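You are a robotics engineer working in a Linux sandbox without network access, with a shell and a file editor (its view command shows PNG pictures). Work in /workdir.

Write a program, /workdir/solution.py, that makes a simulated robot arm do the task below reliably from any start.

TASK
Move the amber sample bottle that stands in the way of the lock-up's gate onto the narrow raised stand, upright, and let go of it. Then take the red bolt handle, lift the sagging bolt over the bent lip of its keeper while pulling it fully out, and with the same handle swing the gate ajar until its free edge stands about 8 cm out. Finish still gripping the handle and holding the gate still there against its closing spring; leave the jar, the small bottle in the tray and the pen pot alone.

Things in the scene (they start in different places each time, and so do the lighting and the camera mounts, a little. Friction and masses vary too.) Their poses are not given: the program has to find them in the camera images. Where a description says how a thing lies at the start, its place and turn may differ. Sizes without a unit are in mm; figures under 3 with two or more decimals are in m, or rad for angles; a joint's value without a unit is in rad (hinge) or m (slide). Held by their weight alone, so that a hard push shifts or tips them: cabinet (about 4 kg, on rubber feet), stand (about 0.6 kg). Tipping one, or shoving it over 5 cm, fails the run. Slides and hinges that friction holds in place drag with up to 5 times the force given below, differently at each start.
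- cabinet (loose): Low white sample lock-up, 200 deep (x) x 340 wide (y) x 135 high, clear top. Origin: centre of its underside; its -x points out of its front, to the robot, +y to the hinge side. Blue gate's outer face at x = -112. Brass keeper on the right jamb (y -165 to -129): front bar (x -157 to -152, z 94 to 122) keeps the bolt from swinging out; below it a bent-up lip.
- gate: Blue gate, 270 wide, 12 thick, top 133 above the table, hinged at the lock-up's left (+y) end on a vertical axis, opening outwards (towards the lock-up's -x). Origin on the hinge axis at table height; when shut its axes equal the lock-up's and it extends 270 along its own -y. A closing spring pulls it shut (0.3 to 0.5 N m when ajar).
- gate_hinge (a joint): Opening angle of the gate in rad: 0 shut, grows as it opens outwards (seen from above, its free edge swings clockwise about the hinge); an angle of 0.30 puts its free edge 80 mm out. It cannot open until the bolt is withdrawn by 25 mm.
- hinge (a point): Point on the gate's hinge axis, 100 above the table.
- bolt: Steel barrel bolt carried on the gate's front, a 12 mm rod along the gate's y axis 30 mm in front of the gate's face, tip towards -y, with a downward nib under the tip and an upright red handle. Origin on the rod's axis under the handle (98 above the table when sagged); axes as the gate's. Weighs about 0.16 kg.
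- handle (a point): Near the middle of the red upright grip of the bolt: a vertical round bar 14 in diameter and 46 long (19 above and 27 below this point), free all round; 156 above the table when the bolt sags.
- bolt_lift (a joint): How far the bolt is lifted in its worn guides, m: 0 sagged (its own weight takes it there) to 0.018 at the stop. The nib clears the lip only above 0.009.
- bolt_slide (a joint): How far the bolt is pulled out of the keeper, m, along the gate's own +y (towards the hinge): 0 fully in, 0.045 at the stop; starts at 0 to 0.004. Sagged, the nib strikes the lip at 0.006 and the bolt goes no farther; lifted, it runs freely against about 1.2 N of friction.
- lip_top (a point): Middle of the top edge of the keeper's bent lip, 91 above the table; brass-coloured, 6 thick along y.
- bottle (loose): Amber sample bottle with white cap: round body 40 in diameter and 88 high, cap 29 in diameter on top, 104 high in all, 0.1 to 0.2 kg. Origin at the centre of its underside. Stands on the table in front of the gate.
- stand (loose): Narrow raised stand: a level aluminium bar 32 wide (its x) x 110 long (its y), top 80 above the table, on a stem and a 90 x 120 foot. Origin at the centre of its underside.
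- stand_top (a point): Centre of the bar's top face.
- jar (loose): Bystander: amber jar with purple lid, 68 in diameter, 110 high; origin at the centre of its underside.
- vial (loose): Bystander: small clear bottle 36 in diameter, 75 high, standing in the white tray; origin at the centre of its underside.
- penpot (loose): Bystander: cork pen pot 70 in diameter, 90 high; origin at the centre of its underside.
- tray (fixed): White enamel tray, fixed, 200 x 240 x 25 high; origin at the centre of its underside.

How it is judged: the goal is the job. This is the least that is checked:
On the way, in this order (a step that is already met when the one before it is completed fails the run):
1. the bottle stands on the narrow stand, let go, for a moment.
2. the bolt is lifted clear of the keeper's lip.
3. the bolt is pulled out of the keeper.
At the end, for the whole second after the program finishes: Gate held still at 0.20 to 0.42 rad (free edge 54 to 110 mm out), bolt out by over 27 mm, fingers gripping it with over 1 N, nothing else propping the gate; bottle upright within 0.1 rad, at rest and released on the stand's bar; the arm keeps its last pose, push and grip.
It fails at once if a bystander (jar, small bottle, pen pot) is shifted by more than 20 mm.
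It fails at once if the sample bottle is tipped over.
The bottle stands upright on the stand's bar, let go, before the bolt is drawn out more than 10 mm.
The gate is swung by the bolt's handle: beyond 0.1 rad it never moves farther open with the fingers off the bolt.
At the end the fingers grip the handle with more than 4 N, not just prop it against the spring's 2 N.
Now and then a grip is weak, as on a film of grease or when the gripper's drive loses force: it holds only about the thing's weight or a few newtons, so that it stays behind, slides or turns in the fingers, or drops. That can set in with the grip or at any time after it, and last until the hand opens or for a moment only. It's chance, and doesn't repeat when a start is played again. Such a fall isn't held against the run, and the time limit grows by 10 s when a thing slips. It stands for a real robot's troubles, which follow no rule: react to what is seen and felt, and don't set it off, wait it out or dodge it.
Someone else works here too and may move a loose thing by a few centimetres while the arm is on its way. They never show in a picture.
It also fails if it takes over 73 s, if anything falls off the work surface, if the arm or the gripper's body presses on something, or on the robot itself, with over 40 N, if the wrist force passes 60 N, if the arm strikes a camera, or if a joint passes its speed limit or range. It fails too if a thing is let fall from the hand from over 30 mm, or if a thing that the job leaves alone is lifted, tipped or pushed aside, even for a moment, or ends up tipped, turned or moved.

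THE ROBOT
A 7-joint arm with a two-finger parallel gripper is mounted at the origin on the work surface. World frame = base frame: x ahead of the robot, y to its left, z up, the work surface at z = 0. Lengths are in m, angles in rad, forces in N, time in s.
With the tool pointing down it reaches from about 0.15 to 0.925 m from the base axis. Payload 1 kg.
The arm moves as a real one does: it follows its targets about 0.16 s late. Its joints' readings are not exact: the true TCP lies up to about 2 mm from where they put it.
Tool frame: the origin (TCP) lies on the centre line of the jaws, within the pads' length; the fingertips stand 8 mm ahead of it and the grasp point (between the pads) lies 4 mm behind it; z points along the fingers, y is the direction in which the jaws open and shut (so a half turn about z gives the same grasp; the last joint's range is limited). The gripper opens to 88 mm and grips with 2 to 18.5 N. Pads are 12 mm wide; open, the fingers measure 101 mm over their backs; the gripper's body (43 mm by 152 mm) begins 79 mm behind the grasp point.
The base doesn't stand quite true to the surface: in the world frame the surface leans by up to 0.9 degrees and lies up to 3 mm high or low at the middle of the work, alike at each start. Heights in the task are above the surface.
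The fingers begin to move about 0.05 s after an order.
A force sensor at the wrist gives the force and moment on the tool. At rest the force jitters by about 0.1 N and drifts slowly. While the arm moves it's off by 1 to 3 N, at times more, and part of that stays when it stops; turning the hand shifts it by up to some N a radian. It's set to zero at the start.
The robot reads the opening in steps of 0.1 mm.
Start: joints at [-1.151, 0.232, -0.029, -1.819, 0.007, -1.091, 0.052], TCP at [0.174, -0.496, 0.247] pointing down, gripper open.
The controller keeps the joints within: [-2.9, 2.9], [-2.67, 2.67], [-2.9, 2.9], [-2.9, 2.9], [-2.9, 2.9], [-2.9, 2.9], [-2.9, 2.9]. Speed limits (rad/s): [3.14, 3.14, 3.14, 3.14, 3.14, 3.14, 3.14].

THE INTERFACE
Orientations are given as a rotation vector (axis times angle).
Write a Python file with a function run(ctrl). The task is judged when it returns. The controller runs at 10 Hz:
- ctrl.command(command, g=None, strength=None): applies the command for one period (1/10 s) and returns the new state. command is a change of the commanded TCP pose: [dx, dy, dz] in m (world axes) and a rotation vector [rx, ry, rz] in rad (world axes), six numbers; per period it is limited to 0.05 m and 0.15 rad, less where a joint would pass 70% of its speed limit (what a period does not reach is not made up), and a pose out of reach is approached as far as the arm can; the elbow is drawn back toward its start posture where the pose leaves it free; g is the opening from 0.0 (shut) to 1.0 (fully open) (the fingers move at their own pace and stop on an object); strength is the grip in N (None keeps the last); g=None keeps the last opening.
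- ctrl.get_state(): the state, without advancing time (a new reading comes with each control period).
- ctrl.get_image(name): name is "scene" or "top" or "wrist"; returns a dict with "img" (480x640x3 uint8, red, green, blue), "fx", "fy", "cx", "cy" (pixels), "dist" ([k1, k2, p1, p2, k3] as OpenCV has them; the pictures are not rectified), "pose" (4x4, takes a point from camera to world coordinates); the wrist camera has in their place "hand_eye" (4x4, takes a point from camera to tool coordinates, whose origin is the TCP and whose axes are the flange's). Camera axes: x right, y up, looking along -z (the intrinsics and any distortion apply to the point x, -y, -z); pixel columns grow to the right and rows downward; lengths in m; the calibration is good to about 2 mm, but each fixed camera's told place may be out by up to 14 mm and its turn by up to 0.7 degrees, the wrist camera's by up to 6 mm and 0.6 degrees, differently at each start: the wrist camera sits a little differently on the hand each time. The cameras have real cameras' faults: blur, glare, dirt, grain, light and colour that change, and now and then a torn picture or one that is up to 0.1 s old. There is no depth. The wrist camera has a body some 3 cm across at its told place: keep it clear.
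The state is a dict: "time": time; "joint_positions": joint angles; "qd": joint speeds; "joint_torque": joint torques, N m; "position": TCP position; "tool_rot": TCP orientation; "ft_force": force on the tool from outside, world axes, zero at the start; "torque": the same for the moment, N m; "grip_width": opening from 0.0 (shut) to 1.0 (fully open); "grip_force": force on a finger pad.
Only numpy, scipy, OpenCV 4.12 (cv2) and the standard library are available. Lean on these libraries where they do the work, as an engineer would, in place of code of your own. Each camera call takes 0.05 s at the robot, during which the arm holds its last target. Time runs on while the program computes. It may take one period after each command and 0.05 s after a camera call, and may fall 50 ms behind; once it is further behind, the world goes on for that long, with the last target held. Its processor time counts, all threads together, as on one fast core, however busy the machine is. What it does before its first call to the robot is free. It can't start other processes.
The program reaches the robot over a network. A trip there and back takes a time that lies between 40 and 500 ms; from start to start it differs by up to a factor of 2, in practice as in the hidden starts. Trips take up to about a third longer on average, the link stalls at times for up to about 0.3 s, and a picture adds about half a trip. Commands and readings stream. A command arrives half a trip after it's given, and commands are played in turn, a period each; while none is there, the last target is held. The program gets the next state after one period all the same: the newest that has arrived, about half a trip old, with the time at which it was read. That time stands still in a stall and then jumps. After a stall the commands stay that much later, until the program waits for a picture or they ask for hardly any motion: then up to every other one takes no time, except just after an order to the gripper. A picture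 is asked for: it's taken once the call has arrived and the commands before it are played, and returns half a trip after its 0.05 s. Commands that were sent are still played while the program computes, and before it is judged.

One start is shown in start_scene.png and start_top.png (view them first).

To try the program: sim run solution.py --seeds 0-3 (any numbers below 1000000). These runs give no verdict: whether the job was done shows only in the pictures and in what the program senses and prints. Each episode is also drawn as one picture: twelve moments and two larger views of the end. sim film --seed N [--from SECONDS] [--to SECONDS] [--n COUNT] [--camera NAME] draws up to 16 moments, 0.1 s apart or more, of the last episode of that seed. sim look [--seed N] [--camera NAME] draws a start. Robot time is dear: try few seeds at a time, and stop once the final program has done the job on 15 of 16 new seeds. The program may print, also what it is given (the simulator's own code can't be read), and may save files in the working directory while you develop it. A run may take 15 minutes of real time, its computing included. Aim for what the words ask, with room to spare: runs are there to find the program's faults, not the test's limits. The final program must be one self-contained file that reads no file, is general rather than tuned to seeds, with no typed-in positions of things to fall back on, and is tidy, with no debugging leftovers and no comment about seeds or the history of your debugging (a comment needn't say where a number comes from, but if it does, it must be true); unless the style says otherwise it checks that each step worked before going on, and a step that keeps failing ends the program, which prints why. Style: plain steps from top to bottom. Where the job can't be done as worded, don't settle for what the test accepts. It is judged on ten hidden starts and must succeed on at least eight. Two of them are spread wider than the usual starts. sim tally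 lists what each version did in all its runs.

View /workdir/start_scene.png

View /workdir/start_top.png

```bash
cd /workdir; ls -la; sim --help; nproc; python3 -V; python3 -c "import numpy, scipy, cv2; print(numpy.__version__, scipy.__version__, cv2.__version__)"
```

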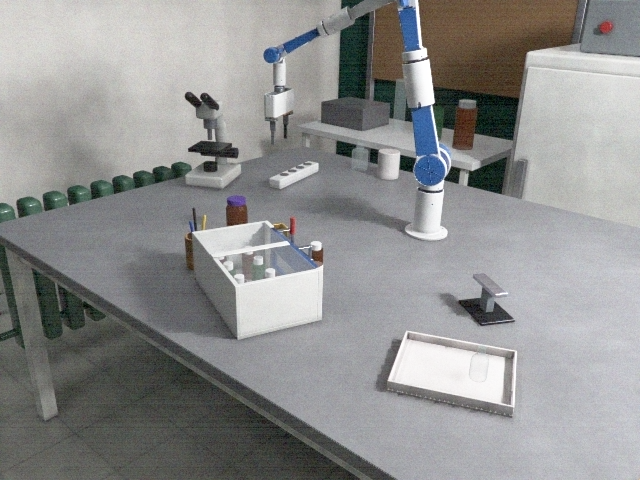

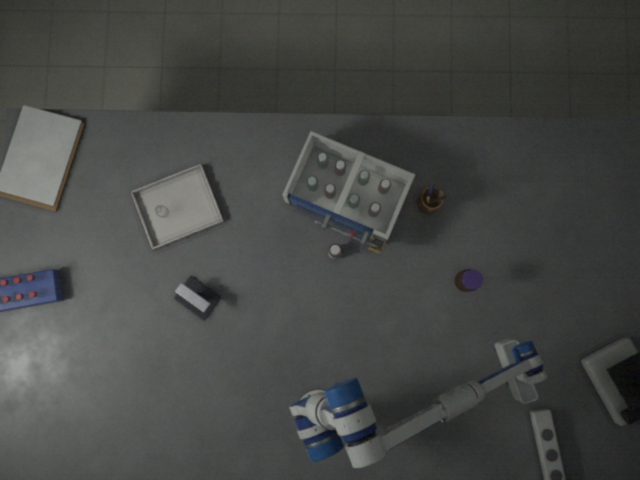

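```text
total 864
drwxr-xr-x  3 agent agent   4096 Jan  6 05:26 .
drwxr-xr-x 23 root  root    4096 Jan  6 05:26 ..
drwxr-xr-x  2 agent agent   4096 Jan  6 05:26 pics
-rw-r--r--  1 agent agent 536932 Jan  1  1970 start_scene.png
-rw-r--r--  1 agent agent 328743 Jan  1  1970 start_top.png
usage: sim [-h] {run,look,film,tally} ...

positional arguments:
  {run,look,film,tally}

options:
  -h, --help            show this help message and exit
4
Python 3.13.15
2.3.5 1.16.1 4.12.0
```

```bash
cd /workdir; for c in run look film tally; do sim $c --help; done; ls pics
```

```text
usage: sim run [-h] [--seeds SEEDS] [--film] program

positional arguments:
  program

options:
  -h, --help     show this help message and exit
  --seeds SEEDS
  --film
usage: sim look [-h] [--seed SEED] [--camera CAMERA]

options:
  -h, --help       show this help message and exit
  --seed SEED
  --camera CAMERA
usage: sim film [-h] [--seed SEED] [--from START] [--to STOP] [--n N]
                [--camera CAMERA]

options:
  -h, --help       show this help message and exit
  --seed SEED
  --from START
  --to STOP
  --n N
  --camera CAMERA
usage: sim tally [-h] [program]

positional arguments:
  program

options:
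  -h, --help  show this help message and exit
```

```bash
cd /workdir; for s in 0 1 2 3 4 5; do sim look --seed $s --camera top; done; sim look --seed 0 --camera wrist;  sim look --seed 0 --camera scene; ls pics
```

```text
picture: /workdir/pics/look_1.png
picture: /workdir/pics/look_2.png
picture: /workdir/pics/look_3.png
picture: /workdir/pics/look_4.png
picture: /workdir/pics/look_5.png
picture: /workdir/pics/look_6.png
picture: /workdir/pics/look_7.png
picture: /workdir/pics/look_8.png
look_1.png
look_2.png
look_3.png
look_4.png
look_5.png
look_6.png
look_7.png
look_8.png
```

```bash
cd /workdir; python3 -c "
import cv2,numpy as np
im=[cv2.imread(f'pics/look_{i}.png') for i in range(1,9)]
print([i.shape for i in im])
cv2.imwrite('m.png',np.vstack([np.hstack(im[0:3]),np.hstack(im[3:6])]))
cv2.imwrite('m2.png',np.hstack(im[6:8]))"
```

View /workdir/m.png

View /workdir/m2.png

```text
[(480, 640, 3), (480, 640, 3), (480, 640, 3), (480, 640, 3), (480, 640, 3), (480, 640, 3), (480, 640, 3), (480, 640, 3)]
```

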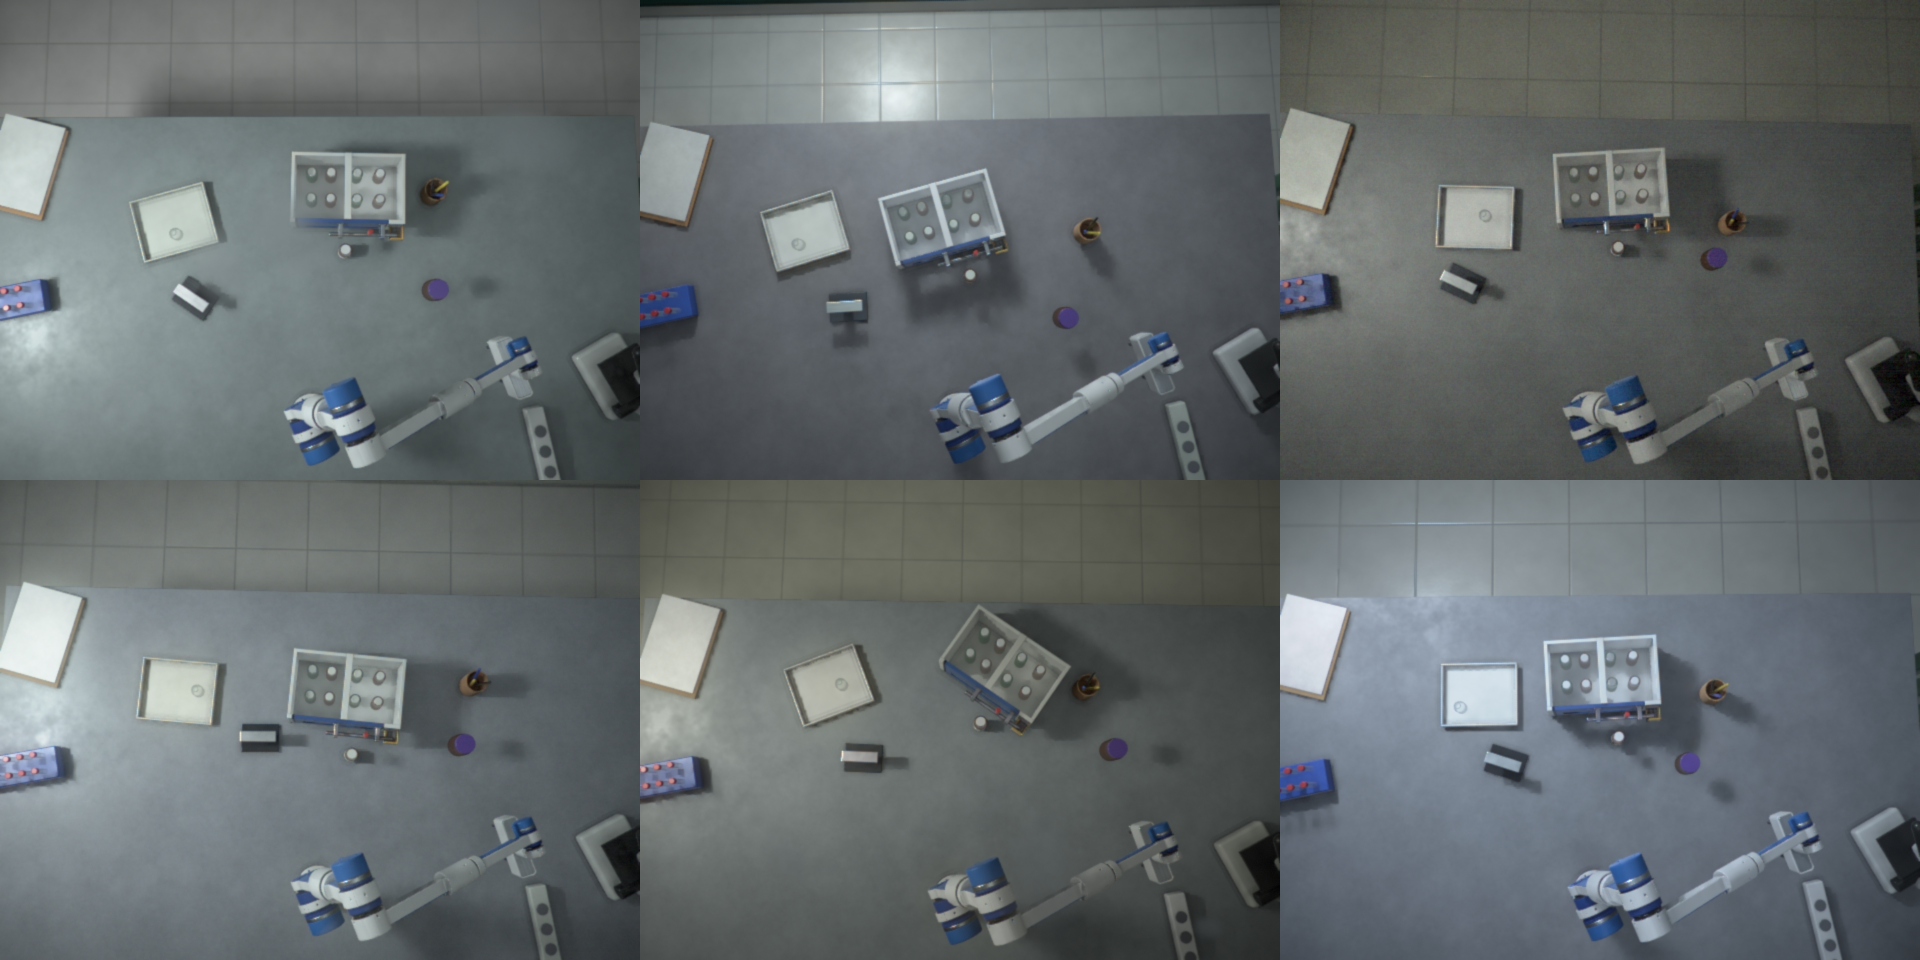

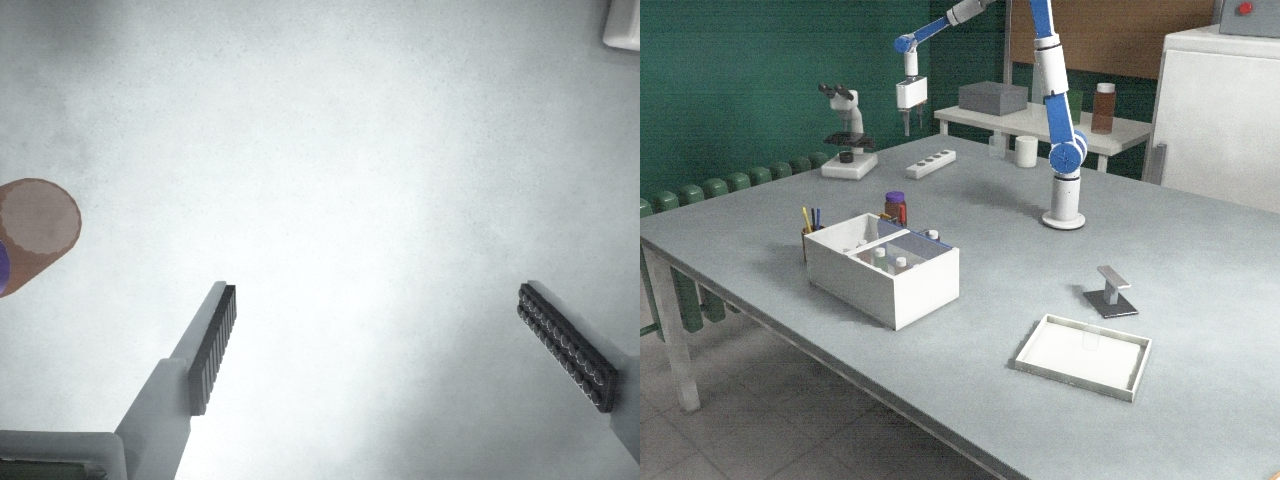

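```bash
cd /workdir; mkdir -p d; cat > probe0.py <<'E'
import numpy as np, pickle, time
def run(ctrl):
    np.set_printoptions(precision=4,suppress=True)
    s=ctrl.get_state(); print(s)
    out={}
    for n in ("top","scene","wrist"):
        im=ctrl.get_image(n); out[n]=im
        print(n,{k:v for k,v in im.items() if k!='img'}, ctrl.get_state()['time'])
    for i in range(5):
        s=ctrl.command([0,0,0,0,0,0]); print(s['time'])
    pickle.dump(out,open('d/p0.pkl','wb'))
E
sim run probe0.py --seeds 0; ls d pics
```

```text
seed 0: ran (2.33 s)
  peaks (forces smoothed over 0.04 s; joint_speed as a share of its limit): {'wrist_N': 0.01, 'joint_speed': 0.0}
  printed:
    {'time': 0.0, 'joint_positions': array([-1.1505,  0.2315, -0.0286, -1.8203,  0.0076, -1.0907,  0.0521]), 'qd': array([-0.0008, -0.0004, -0.0003,  0.0001,  0.0002,  0.0006,  0.0004]), 'joint_torque': array([ -0.1511, -13.3004,  -0.449 ,   5.8244,  -0.2355,   0.0176,
             0.0207]), 'position': array([ 0.1734, -0.4951,  0.2461]), 'tool_rot': array([-2.5619,  1.8173,  0.001 ]), 'ft_force': array([0., 0., 0.]), 'torque': array([-0.0035, -0.0023, -0.0053]), 'grip_force': 0.0, 'grip_width': 1.0005447117566952}
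    top {'fx': 610.8933333333333, 'fy': 610.72, 'cx': 317.3533333333333, 'cy': 242.08666666666667, 'dist': array([0., 0., 0., 0., 0.]), 'pose': array([[-0.013 ,  0.9925, -0.1215,  0.3068],
           [-0.9999, -0.0131,  0.0003, -0.0154],
           [-0.0013,  0.1214,  0.9926,  1.9253],
           [ 0.    ,  0.    ,  0.    ,  1.    ]])} 0.1167
    scene {'fx': 606.3, 'fy': 606.3, 'cx': 316.5, 'cy': 245.0, 'dist': array([0.0227, 0.    , 0.    , 0.    , 0.    ]), 'pose': array([[-0.6572, -0.326 ,  0.6795,  1.571 ],
           [ 0.7537, -0.292 ,  0.5889,  0.9254],
           [ 0.0064,  0.8991,  0.4376,  0.7941],
           [ 0.    ,  0.    ,  0.    ,  1.    ]])} 0.2667
    wrist {'fx': 492.4, 'fy': 492.4, 'cx': 318.6, 'cy': 200.5, 'dist': array([ 0.16, -0.22,  0.  ,  0.  ,  0.  ]), 'hand_eye': array([[ 0.    ,  0.9688,  0.2477,  0.0655],
           [ 1.    ,  0.0002, -0.0006, -0.0158],
           [-0.0006,  0.2477, -0.9688, -0.1386],
           [ 0.    ,  0.    ,  0.    ,  1.    ]])} 0.45
    0.5583
    0.6583
    0.7167
    0.8583
    0.95
seed 0 drawn, picture: /workdir/pics/film_1_0.png
1 run
d:
p0.pkl

pics:
film_1_0.png
look_1.png
look_2.png
look_3.png
look_4.png
look_5.png
look_6.png
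look_7.png
look_8.png
```

```bash
cd /workdir; cat > t0.py <<'E'
import pickle,numpy as np,cv2
o=pickle.load(open('d/p0.pkl','rb'));c=o['top']
def bp(u,v,z):
    d=c['pose'][:3,:3]@np.array([(u-c['cx'])/c['fx'],-(v-c['cy'])/c['fy'],-1]);p=c['pose'][:3,3]
    return p+d*(z-p[2])/d[2]
print(bp(345,250,.104),bp(371,232,.17),bp(191,296,.08),bp(298,221,.133),bp(386,224,.133))
im=c['img'][120:340,120:480,::-1]
cv2.imwrite('m.png',cv2.resize(im,None,fx=4,fy=4,interpolation=cv2.INTER_CUBIC))
E
python3 t0.py
```

View /workdir/m.png

```text
[ 0.50469    -0.09861354  0.104     ] [ 0.54904543 -0.1719665   0.17      ] [0.37404525 0.36655818 0.08      ] [0.58997403 0.04060146 0.133     ] [ 0.5775189 -0.220316   0.133    ]
```

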